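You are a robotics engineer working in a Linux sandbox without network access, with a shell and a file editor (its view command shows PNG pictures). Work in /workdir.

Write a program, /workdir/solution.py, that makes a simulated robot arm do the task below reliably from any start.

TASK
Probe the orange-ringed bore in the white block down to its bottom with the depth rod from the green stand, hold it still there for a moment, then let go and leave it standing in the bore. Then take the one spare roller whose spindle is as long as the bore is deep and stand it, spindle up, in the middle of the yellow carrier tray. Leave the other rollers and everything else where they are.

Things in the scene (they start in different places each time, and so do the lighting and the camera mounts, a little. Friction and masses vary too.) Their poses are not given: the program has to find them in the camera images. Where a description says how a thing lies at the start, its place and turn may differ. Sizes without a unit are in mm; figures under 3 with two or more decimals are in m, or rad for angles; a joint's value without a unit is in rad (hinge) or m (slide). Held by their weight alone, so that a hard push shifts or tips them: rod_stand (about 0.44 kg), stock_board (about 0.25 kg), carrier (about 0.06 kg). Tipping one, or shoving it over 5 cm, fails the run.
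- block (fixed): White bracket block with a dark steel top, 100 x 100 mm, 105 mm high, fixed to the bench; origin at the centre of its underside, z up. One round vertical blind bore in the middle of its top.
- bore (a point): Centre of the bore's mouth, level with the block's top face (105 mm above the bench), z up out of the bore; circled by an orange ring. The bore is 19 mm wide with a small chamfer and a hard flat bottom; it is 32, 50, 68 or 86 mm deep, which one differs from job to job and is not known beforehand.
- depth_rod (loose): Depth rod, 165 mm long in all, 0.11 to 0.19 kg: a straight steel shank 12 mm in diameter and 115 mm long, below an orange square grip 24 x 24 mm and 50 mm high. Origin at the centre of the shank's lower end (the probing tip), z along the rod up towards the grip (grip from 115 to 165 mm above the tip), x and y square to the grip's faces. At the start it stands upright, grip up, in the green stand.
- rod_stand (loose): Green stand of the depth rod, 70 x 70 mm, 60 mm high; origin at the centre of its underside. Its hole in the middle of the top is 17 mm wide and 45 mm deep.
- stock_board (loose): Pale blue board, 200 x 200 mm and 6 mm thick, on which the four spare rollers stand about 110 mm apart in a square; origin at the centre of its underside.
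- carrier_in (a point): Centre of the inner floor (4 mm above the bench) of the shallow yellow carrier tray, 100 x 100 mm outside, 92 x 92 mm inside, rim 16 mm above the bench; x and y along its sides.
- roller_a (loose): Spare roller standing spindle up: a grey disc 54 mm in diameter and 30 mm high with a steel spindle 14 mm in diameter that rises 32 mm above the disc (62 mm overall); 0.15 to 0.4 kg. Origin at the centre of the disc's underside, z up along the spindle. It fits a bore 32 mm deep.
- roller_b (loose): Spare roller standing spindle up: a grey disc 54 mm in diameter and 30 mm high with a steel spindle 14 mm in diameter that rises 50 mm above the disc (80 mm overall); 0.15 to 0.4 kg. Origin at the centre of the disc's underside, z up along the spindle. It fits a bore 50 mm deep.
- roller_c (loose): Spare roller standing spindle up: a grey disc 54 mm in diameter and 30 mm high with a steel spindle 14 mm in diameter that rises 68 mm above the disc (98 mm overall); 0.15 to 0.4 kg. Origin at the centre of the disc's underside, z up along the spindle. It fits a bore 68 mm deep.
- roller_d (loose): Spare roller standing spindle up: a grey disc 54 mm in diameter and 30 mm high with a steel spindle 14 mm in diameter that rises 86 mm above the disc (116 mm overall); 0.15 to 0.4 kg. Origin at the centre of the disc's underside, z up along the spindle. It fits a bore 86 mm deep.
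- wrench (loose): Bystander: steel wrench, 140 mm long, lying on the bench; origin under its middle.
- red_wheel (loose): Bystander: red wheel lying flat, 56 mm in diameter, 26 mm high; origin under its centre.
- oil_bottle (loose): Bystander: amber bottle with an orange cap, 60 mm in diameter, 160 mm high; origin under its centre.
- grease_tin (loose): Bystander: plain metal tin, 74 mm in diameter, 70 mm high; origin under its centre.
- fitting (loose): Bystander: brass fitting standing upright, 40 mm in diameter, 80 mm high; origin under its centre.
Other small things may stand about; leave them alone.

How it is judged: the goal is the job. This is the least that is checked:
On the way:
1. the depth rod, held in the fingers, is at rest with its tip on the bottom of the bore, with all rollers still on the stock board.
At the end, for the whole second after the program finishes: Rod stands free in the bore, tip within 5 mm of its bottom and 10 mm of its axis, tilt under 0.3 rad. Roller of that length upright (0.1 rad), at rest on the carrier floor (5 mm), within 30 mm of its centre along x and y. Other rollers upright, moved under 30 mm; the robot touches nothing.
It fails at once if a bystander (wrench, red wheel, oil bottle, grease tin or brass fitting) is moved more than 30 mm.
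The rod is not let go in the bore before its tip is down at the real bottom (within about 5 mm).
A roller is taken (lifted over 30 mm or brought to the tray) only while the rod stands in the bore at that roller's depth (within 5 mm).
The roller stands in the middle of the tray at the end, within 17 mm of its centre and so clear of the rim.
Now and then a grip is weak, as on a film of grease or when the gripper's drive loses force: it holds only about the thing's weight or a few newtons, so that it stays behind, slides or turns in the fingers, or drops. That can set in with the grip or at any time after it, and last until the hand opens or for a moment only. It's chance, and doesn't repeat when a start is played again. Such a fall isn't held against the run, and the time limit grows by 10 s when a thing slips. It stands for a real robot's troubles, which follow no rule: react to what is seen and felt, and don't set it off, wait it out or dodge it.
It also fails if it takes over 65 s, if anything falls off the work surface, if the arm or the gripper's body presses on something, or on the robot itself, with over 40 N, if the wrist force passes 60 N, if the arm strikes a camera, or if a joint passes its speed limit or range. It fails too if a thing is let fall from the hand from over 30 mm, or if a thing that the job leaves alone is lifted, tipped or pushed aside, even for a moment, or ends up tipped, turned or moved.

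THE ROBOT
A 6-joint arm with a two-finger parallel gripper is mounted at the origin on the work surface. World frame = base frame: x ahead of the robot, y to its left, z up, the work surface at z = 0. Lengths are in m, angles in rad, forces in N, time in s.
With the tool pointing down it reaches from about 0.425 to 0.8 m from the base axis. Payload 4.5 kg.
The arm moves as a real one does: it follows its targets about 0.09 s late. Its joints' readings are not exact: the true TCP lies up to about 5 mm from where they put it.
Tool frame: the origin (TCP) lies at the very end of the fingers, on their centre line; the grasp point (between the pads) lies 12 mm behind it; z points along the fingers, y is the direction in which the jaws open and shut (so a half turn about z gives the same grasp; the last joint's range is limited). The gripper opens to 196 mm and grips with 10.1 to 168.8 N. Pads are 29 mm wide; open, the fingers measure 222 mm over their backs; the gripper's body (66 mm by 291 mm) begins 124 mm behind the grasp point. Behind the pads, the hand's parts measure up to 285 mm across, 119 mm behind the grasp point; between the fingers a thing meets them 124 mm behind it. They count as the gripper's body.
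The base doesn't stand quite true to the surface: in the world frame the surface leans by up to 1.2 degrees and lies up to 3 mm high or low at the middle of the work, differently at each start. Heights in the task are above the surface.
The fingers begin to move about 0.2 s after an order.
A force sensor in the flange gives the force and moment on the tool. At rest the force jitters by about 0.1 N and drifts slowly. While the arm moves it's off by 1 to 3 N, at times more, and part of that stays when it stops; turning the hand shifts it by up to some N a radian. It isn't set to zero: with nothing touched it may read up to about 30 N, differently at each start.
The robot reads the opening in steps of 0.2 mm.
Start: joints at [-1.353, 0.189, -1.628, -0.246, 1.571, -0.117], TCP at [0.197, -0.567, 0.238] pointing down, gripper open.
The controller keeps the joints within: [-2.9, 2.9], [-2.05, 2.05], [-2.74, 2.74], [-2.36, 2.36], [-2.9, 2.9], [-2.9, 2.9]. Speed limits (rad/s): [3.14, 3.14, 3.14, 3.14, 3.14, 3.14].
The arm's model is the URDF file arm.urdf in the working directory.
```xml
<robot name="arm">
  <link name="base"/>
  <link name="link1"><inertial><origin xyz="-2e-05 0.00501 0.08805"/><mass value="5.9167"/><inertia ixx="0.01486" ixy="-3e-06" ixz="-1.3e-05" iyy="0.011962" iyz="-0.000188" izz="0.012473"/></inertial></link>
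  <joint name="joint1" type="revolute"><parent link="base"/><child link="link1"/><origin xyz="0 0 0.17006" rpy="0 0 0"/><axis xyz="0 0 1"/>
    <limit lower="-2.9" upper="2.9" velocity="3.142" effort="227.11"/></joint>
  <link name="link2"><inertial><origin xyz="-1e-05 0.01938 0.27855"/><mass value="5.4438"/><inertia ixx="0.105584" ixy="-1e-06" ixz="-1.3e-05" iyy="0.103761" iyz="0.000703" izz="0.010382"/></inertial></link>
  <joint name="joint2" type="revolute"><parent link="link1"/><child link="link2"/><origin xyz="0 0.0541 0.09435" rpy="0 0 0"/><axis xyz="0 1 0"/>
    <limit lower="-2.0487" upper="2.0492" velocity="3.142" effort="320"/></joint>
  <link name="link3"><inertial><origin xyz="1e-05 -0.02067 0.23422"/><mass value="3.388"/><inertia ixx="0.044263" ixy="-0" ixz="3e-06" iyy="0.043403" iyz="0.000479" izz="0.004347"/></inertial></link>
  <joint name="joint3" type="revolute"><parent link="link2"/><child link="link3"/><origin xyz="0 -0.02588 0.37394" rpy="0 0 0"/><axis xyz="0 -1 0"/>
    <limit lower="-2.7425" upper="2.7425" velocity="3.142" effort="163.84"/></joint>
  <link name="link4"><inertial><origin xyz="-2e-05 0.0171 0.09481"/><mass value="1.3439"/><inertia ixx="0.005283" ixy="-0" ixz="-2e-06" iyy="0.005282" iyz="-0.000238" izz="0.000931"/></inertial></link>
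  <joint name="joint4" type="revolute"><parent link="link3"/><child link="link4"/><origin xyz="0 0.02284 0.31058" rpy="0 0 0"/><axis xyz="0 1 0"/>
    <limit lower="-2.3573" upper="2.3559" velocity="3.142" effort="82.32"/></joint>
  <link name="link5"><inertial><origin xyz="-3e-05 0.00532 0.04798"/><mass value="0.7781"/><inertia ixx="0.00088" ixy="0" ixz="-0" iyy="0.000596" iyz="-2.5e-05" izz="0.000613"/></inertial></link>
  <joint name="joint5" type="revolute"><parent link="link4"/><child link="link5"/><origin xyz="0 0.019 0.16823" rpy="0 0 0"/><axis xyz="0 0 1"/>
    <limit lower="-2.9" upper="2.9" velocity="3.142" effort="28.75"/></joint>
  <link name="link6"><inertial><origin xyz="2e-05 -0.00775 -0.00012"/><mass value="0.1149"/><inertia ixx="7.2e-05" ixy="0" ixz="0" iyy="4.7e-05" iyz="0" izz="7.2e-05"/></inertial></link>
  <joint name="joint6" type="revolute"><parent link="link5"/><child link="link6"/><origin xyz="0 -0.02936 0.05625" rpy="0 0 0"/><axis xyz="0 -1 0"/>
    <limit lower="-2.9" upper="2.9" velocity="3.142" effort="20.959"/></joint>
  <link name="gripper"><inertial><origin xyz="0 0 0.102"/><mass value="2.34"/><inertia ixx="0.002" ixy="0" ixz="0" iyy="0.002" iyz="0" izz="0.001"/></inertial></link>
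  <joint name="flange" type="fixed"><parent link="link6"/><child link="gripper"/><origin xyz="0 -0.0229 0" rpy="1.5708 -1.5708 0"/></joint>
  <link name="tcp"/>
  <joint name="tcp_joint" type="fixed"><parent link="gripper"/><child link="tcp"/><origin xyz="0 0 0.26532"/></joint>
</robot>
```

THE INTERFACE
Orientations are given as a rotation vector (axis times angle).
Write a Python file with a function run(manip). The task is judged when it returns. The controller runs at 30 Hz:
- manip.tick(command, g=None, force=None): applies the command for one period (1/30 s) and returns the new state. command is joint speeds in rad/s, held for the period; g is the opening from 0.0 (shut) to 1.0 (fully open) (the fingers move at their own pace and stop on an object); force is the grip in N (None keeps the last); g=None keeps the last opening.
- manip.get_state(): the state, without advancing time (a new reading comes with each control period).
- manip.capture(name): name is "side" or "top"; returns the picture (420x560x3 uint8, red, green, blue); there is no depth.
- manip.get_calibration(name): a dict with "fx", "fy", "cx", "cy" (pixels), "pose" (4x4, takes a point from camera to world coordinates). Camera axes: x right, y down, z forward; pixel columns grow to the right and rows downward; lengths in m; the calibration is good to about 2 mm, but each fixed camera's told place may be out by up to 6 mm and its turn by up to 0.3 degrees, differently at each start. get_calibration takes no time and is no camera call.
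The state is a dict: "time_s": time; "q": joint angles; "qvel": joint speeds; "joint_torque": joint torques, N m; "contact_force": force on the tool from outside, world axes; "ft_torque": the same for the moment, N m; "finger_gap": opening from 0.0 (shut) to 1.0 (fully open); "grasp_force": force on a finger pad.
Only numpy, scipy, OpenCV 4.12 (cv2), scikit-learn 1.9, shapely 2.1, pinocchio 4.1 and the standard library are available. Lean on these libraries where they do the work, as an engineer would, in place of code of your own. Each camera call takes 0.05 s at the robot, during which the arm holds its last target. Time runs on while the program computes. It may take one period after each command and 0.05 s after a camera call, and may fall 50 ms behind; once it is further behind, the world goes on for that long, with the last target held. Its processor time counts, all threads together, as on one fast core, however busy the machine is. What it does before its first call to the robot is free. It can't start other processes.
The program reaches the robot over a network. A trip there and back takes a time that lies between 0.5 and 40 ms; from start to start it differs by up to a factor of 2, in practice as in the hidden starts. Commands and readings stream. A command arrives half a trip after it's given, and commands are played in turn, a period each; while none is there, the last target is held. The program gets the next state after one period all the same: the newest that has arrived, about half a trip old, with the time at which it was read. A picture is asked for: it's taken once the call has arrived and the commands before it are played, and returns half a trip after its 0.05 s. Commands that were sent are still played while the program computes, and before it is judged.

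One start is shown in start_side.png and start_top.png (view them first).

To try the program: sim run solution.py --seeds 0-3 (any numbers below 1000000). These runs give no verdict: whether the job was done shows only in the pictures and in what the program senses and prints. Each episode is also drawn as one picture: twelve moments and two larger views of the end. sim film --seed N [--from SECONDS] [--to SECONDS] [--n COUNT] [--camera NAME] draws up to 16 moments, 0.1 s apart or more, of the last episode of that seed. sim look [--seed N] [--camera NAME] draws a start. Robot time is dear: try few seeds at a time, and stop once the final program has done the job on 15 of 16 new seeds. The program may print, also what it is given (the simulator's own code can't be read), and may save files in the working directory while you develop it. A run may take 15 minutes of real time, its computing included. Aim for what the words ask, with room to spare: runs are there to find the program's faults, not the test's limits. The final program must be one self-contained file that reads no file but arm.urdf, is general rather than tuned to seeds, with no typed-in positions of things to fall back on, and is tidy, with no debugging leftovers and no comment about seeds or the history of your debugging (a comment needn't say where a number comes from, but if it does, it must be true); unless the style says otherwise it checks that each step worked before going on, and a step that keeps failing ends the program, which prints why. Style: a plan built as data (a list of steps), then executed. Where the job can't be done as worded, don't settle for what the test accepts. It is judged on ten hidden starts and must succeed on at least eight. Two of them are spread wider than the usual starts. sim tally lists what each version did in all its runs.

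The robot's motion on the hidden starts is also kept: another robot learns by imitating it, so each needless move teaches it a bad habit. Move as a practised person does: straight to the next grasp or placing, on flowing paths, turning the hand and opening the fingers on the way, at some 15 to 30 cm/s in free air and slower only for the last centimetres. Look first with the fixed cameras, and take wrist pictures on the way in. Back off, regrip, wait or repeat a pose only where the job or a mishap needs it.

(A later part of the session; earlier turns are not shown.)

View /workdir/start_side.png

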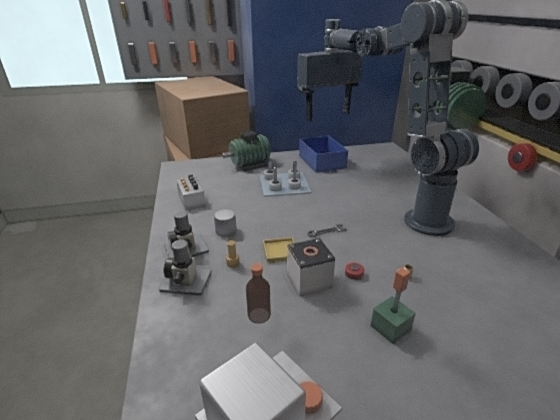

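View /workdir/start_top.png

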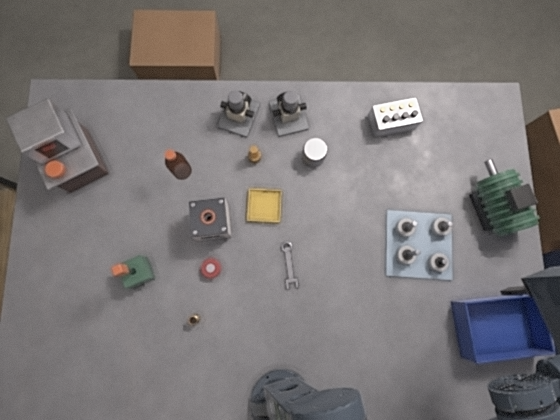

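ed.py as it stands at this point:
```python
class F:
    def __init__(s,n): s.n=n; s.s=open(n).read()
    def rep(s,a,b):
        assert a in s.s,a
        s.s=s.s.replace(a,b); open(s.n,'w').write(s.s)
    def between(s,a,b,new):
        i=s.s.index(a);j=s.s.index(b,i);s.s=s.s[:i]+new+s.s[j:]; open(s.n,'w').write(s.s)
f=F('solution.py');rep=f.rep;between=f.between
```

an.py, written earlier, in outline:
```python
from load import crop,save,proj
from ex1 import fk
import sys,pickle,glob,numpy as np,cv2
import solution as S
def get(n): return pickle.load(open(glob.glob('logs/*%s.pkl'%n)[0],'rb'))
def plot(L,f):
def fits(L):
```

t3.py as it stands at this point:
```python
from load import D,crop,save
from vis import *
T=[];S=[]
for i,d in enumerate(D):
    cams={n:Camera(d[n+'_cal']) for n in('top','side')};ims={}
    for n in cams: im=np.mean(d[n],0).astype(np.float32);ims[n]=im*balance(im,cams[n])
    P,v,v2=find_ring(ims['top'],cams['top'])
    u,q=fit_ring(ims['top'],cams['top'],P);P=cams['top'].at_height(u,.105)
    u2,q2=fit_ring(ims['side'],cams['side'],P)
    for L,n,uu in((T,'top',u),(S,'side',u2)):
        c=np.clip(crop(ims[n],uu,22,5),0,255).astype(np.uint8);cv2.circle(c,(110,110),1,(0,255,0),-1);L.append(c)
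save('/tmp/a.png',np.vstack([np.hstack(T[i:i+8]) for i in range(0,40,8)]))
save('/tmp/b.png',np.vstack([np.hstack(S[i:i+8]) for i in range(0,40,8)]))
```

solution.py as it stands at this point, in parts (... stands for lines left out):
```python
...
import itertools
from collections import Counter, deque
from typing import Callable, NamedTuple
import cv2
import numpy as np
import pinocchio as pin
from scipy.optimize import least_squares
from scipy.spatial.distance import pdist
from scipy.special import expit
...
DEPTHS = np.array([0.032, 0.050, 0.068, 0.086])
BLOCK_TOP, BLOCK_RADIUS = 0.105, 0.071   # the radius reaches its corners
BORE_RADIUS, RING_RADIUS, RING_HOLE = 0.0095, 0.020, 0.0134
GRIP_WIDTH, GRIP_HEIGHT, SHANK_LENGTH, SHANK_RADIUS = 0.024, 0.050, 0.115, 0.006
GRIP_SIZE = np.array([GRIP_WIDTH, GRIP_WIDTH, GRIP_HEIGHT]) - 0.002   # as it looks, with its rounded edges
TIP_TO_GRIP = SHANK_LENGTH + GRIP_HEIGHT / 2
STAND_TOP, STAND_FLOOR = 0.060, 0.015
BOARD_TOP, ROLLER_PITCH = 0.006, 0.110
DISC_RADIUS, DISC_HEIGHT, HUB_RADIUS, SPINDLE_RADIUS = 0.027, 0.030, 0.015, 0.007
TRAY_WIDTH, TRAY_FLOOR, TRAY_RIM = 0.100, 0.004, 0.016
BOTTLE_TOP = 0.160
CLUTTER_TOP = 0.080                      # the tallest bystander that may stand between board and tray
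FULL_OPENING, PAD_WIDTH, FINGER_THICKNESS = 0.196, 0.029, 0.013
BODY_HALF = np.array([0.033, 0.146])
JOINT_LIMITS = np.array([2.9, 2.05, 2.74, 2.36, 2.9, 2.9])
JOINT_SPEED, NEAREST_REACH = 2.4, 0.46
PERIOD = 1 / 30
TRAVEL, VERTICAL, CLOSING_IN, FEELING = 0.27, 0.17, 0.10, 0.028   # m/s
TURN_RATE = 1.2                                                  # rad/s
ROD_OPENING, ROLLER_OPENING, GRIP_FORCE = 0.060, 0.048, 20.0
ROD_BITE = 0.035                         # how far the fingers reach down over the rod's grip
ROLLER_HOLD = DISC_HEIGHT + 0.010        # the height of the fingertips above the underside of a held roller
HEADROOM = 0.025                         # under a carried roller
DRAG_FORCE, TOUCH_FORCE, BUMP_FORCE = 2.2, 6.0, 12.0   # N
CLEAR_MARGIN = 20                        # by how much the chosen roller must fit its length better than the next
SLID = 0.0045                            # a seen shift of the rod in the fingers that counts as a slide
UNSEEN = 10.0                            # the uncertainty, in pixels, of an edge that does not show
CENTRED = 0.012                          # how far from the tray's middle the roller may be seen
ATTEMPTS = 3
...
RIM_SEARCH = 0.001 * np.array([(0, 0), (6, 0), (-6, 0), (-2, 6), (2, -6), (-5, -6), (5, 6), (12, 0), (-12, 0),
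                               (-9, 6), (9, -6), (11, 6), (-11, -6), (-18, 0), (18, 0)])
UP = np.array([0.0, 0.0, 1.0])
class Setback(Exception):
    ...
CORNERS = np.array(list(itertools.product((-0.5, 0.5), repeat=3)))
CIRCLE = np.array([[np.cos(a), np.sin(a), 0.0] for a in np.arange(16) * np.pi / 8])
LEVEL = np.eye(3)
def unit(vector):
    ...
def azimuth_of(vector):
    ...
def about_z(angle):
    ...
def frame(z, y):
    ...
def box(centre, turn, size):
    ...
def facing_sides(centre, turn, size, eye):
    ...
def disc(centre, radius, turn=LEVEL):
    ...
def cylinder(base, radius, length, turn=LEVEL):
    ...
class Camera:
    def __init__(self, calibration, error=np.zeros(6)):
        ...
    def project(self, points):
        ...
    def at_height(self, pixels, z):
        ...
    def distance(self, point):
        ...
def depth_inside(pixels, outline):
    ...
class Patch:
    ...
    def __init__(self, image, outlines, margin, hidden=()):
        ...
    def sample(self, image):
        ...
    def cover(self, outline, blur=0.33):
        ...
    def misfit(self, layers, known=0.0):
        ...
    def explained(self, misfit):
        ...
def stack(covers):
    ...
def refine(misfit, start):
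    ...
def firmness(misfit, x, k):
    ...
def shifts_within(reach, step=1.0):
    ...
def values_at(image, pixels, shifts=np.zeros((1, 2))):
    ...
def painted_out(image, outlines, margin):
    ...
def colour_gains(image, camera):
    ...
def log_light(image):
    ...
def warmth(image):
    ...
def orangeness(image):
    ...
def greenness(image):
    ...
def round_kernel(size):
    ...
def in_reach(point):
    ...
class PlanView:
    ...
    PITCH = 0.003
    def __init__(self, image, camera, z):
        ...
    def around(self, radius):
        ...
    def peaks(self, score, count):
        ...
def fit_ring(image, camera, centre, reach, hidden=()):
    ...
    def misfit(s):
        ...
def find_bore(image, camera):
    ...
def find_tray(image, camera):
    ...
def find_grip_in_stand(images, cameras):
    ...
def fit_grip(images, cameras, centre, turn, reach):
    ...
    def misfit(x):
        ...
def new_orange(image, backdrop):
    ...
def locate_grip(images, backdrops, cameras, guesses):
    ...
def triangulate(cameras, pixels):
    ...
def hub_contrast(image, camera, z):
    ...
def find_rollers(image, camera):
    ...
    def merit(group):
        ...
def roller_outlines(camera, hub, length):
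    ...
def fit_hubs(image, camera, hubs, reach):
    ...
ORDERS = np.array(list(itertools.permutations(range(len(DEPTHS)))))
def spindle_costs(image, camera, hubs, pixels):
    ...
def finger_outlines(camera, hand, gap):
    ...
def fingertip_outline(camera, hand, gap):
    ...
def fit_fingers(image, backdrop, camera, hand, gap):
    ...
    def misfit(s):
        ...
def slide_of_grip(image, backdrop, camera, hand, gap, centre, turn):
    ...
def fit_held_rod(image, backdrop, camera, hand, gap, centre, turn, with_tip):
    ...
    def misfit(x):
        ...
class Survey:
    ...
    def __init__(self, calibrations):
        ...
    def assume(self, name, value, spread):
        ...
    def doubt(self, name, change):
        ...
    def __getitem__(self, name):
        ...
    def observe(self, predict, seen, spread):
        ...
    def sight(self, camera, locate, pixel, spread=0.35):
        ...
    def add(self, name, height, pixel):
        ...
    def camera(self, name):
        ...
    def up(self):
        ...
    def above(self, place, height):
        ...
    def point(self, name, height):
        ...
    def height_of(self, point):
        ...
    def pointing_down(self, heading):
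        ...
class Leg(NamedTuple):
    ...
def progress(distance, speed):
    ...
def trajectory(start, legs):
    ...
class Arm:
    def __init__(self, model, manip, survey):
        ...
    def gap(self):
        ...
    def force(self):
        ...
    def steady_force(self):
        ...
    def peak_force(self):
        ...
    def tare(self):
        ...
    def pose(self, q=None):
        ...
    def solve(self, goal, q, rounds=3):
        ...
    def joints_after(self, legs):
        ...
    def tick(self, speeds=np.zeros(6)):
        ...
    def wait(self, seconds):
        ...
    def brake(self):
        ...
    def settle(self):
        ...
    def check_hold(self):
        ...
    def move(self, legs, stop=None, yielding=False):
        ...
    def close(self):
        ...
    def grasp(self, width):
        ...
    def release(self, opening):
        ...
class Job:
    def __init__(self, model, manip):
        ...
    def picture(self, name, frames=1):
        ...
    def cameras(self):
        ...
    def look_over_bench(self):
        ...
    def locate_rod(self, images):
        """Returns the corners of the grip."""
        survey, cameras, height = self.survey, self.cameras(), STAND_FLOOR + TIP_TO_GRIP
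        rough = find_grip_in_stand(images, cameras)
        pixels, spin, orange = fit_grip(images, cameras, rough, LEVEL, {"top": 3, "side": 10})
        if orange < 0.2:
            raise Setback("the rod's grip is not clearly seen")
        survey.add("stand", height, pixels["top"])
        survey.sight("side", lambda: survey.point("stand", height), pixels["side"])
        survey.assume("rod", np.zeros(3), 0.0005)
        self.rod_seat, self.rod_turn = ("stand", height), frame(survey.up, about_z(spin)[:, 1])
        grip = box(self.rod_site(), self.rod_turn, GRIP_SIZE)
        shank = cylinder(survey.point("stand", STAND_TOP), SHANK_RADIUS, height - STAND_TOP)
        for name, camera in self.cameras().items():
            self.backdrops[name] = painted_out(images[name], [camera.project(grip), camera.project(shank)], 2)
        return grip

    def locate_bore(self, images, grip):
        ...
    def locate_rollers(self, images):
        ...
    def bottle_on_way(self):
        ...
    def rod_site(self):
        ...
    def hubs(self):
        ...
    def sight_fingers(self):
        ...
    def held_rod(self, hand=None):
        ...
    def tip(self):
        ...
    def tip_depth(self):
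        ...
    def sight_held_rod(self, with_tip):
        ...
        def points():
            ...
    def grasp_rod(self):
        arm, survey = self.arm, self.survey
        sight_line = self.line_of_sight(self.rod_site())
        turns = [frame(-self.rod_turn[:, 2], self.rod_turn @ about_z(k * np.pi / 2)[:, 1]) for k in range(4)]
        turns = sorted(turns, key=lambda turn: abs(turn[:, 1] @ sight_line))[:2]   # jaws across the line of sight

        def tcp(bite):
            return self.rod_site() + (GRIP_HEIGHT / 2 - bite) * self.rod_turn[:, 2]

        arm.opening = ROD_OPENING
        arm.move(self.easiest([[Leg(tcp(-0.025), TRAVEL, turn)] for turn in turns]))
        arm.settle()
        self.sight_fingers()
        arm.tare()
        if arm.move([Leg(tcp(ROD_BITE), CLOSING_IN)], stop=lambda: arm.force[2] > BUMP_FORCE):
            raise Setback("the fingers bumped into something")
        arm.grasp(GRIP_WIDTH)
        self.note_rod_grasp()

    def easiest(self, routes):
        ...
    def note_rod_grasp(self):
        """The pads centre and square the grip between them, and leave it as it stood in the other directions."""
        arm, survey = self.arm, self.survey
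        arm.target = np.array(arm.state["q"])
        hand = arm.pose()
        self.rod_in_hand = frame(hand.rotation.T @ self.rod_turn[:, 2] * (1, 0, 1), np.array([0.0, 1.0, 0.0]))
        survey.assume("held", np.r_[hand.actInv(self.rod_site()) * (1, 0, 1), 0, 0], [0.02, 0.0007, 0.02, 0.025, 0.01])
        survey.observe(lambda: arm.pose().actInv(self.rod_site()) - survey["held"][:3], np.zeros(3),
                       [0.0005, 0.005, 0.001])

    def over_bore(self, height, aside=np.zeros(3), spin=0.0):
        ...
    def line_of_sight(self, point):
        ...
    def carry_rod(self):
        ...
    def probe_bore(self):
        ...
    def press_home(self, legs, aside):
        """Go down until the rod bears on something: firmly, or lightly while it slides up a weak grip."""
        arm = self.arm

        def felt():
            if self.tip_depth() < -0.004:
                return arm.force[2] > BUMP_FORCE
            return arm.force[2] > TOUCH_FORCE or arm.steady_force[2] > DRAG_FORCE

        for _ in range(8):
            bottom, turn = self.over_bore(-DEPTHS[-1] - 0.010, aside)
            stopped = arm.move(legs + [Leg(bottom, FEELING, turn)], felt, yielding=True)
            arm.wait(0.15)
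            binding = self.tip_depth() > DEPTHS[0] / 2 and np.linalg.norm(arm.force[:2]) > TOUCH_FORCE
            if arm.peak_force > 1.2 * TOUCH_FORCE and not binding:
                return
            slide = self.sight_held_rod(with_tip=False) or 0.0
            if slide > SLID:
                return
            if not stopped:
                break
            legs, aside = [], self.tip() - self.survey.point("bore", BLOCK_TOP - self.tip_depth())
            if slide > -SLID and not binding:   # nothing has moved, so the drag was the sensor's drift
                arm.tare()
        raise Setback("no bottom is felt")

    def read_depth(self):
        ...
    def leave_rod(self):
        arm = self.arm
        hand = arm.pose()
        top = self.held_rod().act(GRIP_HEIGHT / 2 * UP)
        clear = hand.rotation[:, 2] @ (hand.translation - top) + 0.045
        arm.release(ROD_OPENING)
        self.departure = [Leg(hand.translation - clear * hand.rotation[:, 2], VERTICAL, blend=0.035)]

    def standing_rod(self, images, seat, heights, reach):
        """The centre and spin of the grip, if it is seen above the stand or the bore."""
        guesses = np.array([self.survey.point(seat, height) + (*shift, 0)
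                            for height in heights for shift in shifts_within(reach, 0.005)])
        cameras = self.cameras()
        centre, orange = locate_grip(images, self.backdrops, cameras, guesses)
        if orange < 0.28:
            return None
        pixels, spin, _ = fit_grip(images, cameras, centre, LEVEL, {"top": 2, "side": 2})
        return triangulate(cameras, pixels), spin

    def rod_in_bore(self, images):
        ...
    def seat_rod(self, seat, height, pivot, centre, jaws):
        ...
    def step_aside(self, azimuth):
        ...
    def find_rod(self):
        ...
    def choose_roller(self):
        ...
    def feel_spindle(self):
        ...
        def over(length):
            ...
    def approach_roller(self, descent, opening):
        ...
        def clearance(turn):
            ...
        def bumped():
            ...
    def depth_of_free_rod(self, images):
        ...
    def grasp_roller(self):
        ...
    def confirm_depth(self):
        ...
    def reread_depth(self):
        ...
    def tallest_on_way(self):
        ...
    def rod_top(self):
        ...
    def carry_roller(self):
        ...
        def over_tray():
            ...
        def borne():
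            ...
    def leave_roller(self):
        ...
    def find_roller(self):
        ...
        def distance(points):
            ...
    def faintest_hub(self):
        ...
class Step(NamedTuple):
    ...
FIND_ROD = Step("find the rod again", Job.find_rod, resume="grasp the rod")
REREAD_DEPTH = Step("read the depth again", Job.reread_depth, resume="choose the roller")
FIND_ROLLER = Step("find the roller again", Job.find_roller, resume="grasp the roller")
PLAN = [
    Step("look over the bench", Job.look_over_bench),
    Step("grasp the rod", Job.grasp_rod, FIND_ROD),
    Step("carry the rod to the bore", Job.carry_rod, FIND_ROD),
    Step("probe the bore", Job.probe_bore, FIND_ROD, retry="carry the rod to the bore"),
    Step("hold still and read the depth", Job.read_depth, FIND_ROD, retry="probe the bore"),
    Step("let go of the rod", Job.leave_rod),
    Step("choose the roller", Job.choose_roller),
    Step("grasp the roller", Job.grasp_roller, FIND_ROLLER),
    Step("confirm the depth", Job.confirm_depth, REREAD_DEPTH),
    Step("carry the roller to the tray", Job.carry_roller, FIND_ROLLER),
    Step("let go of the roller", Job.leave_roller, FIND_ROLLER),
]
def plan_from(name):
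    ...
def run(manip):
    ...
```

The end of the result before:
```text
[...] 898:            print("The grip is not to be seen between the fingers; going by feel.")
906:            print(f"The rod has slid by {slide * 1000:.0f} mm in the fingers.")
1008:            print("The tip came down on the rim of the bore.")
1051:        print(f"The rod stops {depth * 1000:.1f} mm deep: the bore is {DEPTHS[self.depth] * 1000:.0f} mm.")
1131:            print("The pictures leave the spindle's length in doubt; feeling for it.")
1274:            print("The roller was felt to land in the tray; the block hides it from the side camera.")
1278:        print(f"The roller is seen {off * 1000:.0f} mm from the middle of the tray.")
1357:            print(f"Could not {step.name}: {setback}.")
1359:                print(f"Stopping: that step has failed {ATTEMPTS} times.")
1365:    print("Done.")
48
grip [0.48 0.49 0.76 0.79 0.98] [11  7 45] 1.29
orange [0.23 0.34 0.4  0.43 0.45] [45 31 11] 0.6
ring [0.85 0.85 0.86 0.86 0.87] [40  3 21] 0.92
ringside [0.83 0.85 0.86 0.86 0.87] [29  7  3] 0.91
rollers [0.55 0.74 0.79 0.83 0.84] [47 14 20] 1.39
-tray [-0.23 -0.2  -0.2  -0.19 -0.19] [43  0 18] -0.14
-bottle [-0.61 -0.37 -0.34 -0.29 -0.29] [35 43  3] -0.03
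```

```bash
cd /workdir; python - <<'E'
from ed import *
rep("        if orange < 0.2:","        if orange < 0.1:")
rep("        if orange < 0.28:","        if orange < 0.18:")
rep('''        arm, survey = self.arm, self.survey
        sight_line =''','''        arm = self.arm
        sight_line =''')
E
python - <<'E'
from an import *
import pinocchio as pin, solution as S
for n in (21318563222,21332738937,21346668590,21333075407,21341882519,21849325273):
    L=get(n);P=L['pics']
    class M:
        k=0
        def get_calibration(s,n): return L['cal'][n]
        def get_state(s): return P[0][2]
        def capture(s,n): s.k+=1;return P[s.k-1][3]
    j=S.Job(pin.buildModelFromUrdf('arm.urdf'),M());j.look_over_bench()
    i=[k for k in range(6,len(P)) if P[k][0]=='top'][0]
    ims={'top':P[i][3].astype(np.float32)*j.gains['top'],'side':P[i+2][3].astype(np.float32)*j.gains['side']}
    o=S.locate_grip
    def spy(*a): r=o(*a);print(n,round(r[1],2),end=' ');return r
    S.locate_grip=spy;j.rod_in_bore(ims);j.standing_rod(ims,'stand',[.155],.02);S.locate_grip=o;print()
E
python -m pyflakes solution.py; sim run solution.py --seeds 200-207 | tee /tmp/f1
```

```text
21318563222 0.01 21318563222 0.0 
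21332738937 0.0 21332738937 0.58 
21346668590 0.03 21346668590 0.0 
21333075407 0.0 21333075407 0.77 
21341882519 0.01 21341882519 0.61 
21849325273 0.45 21849325273 0.0 
seed 200: ran (22.47 s, 0.23 s of it while the program computed)
  peaks (forces smoothed over 0.04 s; joint_speed as a share of its limit): {'wrist_N': 14.12, 'joint_speed': 0.21}
  printed:
    The rod stops 50.8 mm deep: the bore is 50 mm.
    The roller is seen 2 mm from the middle of the tray.
    Done.
seed 201: ran (23.69 s, 0.31 s of it while the program computed)
  peaks (forces smoothed over 0.04 s; joint_speed as a share of its limit): {'wrist_N': 14.87, 'joint_speed': 0.25}
  printed:
    The rod stops 32.6 mm deep: the bore is 32 mm.
    The roller is seen 3 mm from the middle of the tray.
    Done.
seed 202: ran (23.0 s, 0.18 s of it while the program computed)
  peaks (forces smoothed over 0.04 s; joint_speed as a share of its limit): {'wrist_N': 16.72, 'joint_speed': 0.44}
  printed:
    The rod stops 33.3 mm deep: the bore is 32 mm.
    The roller is seen 4 mm from the middle of the tray.
    Done.
seed 203: ran (23.3 s, 0.34 s of it while the program computed)
  peaks (forces smoothed over 0.04 s; joint_speed as a share of its limit): {'wrist_N': 11.6, 'joint_speed': 0.19}
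  printed:
    The rod stops 69.0 mm deep: the bore is 68 mm.
    The roller is seen 4 mm from the middle of the tray.
    Done.
seed 204: ran (22.07 s, 0.15 s of it while the program computed)
  peaks (forces smoothed over 0.04 s; joint_speed as a share of its limit): {'wrist_N': 15.71, 'joint_speed': 0.24}
  printed:
    The rod stops 33.6 mm deep: the bore is 32 mm.
    The roller is seen 2 mm from the middle of the tray.
    Done.
seed 205: ran (29.43 s, 0.21 s of it while the program computed)
  peaks (forces smoothed over 0.04 s; joint_speed as a share of its limit): {'wrist_N': 10.16, 'joint_speed': 0.41}
  printed:
    Could not carry the rod to the bore: it slipped out of the fingers.
    The rod stops 68.8 mm deep: the bore is 68 mm.
    Could not carry the roller to the tray: it slipped out of the fingers.
    The roller was felt to land in the tray; the block hides it from the side camera.
    Done.
seed 206: ran (22.77 s, 0.28 s of it while the program computed)
  peaks (forces smoothed over 0.04 s; joint_speed as a share of its limit): {'wrist_N': 14.01, 'joint_speed': 0.29}
  printed:
    The rod stops 33.9 mm deep: the bore is 32 mm.
    The roller is seen 6 mm from the middle of the tray.
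    Done.
seed 207: ran (23.69 s, 0.29 s of it while the program computed)
  peaks (forces smoothed over 0.04 s; joint_speed as a share of its limit): {'wrist_N': 12.53, 'joint_speed': 0.23}
  printed:
    The rod stops 33.6 mm deep: the bore is 32 mm.
    The roller was felt to land in the tray; the block hides it from the side camera.
    Done.
seed 200 drawn, picture: /workdir/pics/film_83_200.png
seed 201 drawn, picture: /workdir/pics/film_83_201.png
seed 202 drawn, picture: /workdir/pics/film_83_202.png
seed 203 drawn, picture: /workdir/pics/film_83_203.png
seed 204 drawn, picture: /workdir/pics/film_83_204.png
seed 205 drawn, picture: /workdir/pics/film_83_205.png
seed 206 drawn, picture: /workdir/pics/film_83_206.png
seed 207 drawn, picture: /workdir/pics/film_83_207.png
8 run
```

```bash
cd /workdir; sim run solution.py --seeds 208-215 | tee /tmp/f2 | grep -v -e printed -e drawn; cat > ends.py <<'E'
import cv2,sys,glob,numpy as np
def sheet(seeds,out):
    o=[]
    for s in seeds:
        im=cv2.imread(sorted(glob.glob('pics/film_*_%d.png'%s))[-1])[675:]
        a=cv2.resize(im[130:350,100:510],None,fx=1.5,fy=1.5,interpolation=cv2.INTER_CUBIC)
        b=cv2.resize(im[150:370,810:1040],None,fx=1.5,fy=1.5,interpolation=cv2.INTER_CUBIC)
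        t=np.hstack([a,b]);cv2.putText(t,str(s),(5,22),0,.8,(0,255,255),2);o.append(t)
    cv2.imwrite(out,np.vstack([np.hstack(o[i:i+2]) for i in range(0,len(o),2)]))
sheet(range(200,208),'/tmp/a.png');sheet(range(208,216),'/tmp/b.png')
E
python ends.py
```

View /tmp/a.png

View /tmp/b.png

```text
seed 208: ran (24.72 s, 0.22 s of it while the program computed)
  peaks (forces smoothed over 0.04 s; joint_speed as a share of its limit): {'wrist_N': 12.48, 'joint_speed': 0.19}
    The rod stops 86.4 mm deep: the bore is 86 mm.
    The roller was felt to land in the tray; the block hides it from the side camera.
    Done.
seed 209: ran (22.57 s, 0.26 s of it while the program computed)
  peaks (forces smoothed over 0.04 s; joint_speed as a share of its limit): {'wrist_N': 15.43, 'joint_speed': 0.26}
    The rod stops 31.5 mm deep: the bore is 32 mm.
    The roller is seen 7 mm from the middle of the tray.
    Done.
seed 210: ran (24.13 s, 0.19 s of it while the program computed)
  peaks (forces smoothed over 0.04 s; joint_speed as a share of its limit): {'wrist_N': 16.59, 'joint_speed': 0.23}
    The rod stops 88.1 mm deep: the bore is 86 mm.
    The roller was felt to land in the tray; the block hides it from the side camera.
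    Done.
seed 211: ran (22.82 s, 0.21 s of it while the program computed)
  peaks (forces smoothed over 0.04 s; joint_speed as a share of its limit): {'wrist_N': 13.03, 'joint_speed': 0.23}
    The rod stops 32.8 mm deep: the bore is 32 mm.
    The roller is seen 2 mm from the middle of the tray.
    Done.
seed 212: ran (26.92 s, 0.27 s of it while the program computed)
  peaks (forces smoothed over 0.04 s; joint_speed as a share of its limit): {'wrist_N': 13.43, 'joint_speed': 0.19}
    The rod stops 67.0 mm deep: the bore is 68 mm.
    Could not carry the roller to the tray: it slipped out of the fingers.
    The roller was felt to land in the tray; the block hides it from the side camera.
    Done.
seed 213: ran (22.5 s, 0.28 s of it while the program computed)
  peaks (forces smoothed over 0.04 s; joint_speed as a share of its limit): {'wrist_N': 14.69, 'joint_speed': 0.18}
    The rod stops 34.1 mm deep: the bore is 32 mm.
    The roller is seen 3 mm from the middle of the tray.
    Done.
seed 214: ran (27.12 s, 0.27 s of it while the program computed)
  peaks (forces smoothed over 0.04 s; joint_speed as a share of its limit): {'wrist_N': 14.02, 'joint_speed': 0.19}
    The grip is not to be seen between the fingers; going by feel.
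    The tip came down on the rim of the bore.
    The tip came down on the rim of the bore.
    The tip came down on the rim of the bore.
    The rod stops 66.8 mm deep: the bore is 68 mm.
    The roller is seen 4 mm from the middle of the tray.
    Done.
seed 215: ran (22.97 s, 0.23 s of it while the program computed)
  peaks (forces smoothed over 0.04 s; joint_speed as a share of its limit): {'wrist_N': 19.41, 'joint_speed': 0.33}
    The rod stops 50.5 mm deep: the bore is 50 mm.
    The roller was felt to land in the tray; the block hides it from the side camera.
    Done.
8 run
```

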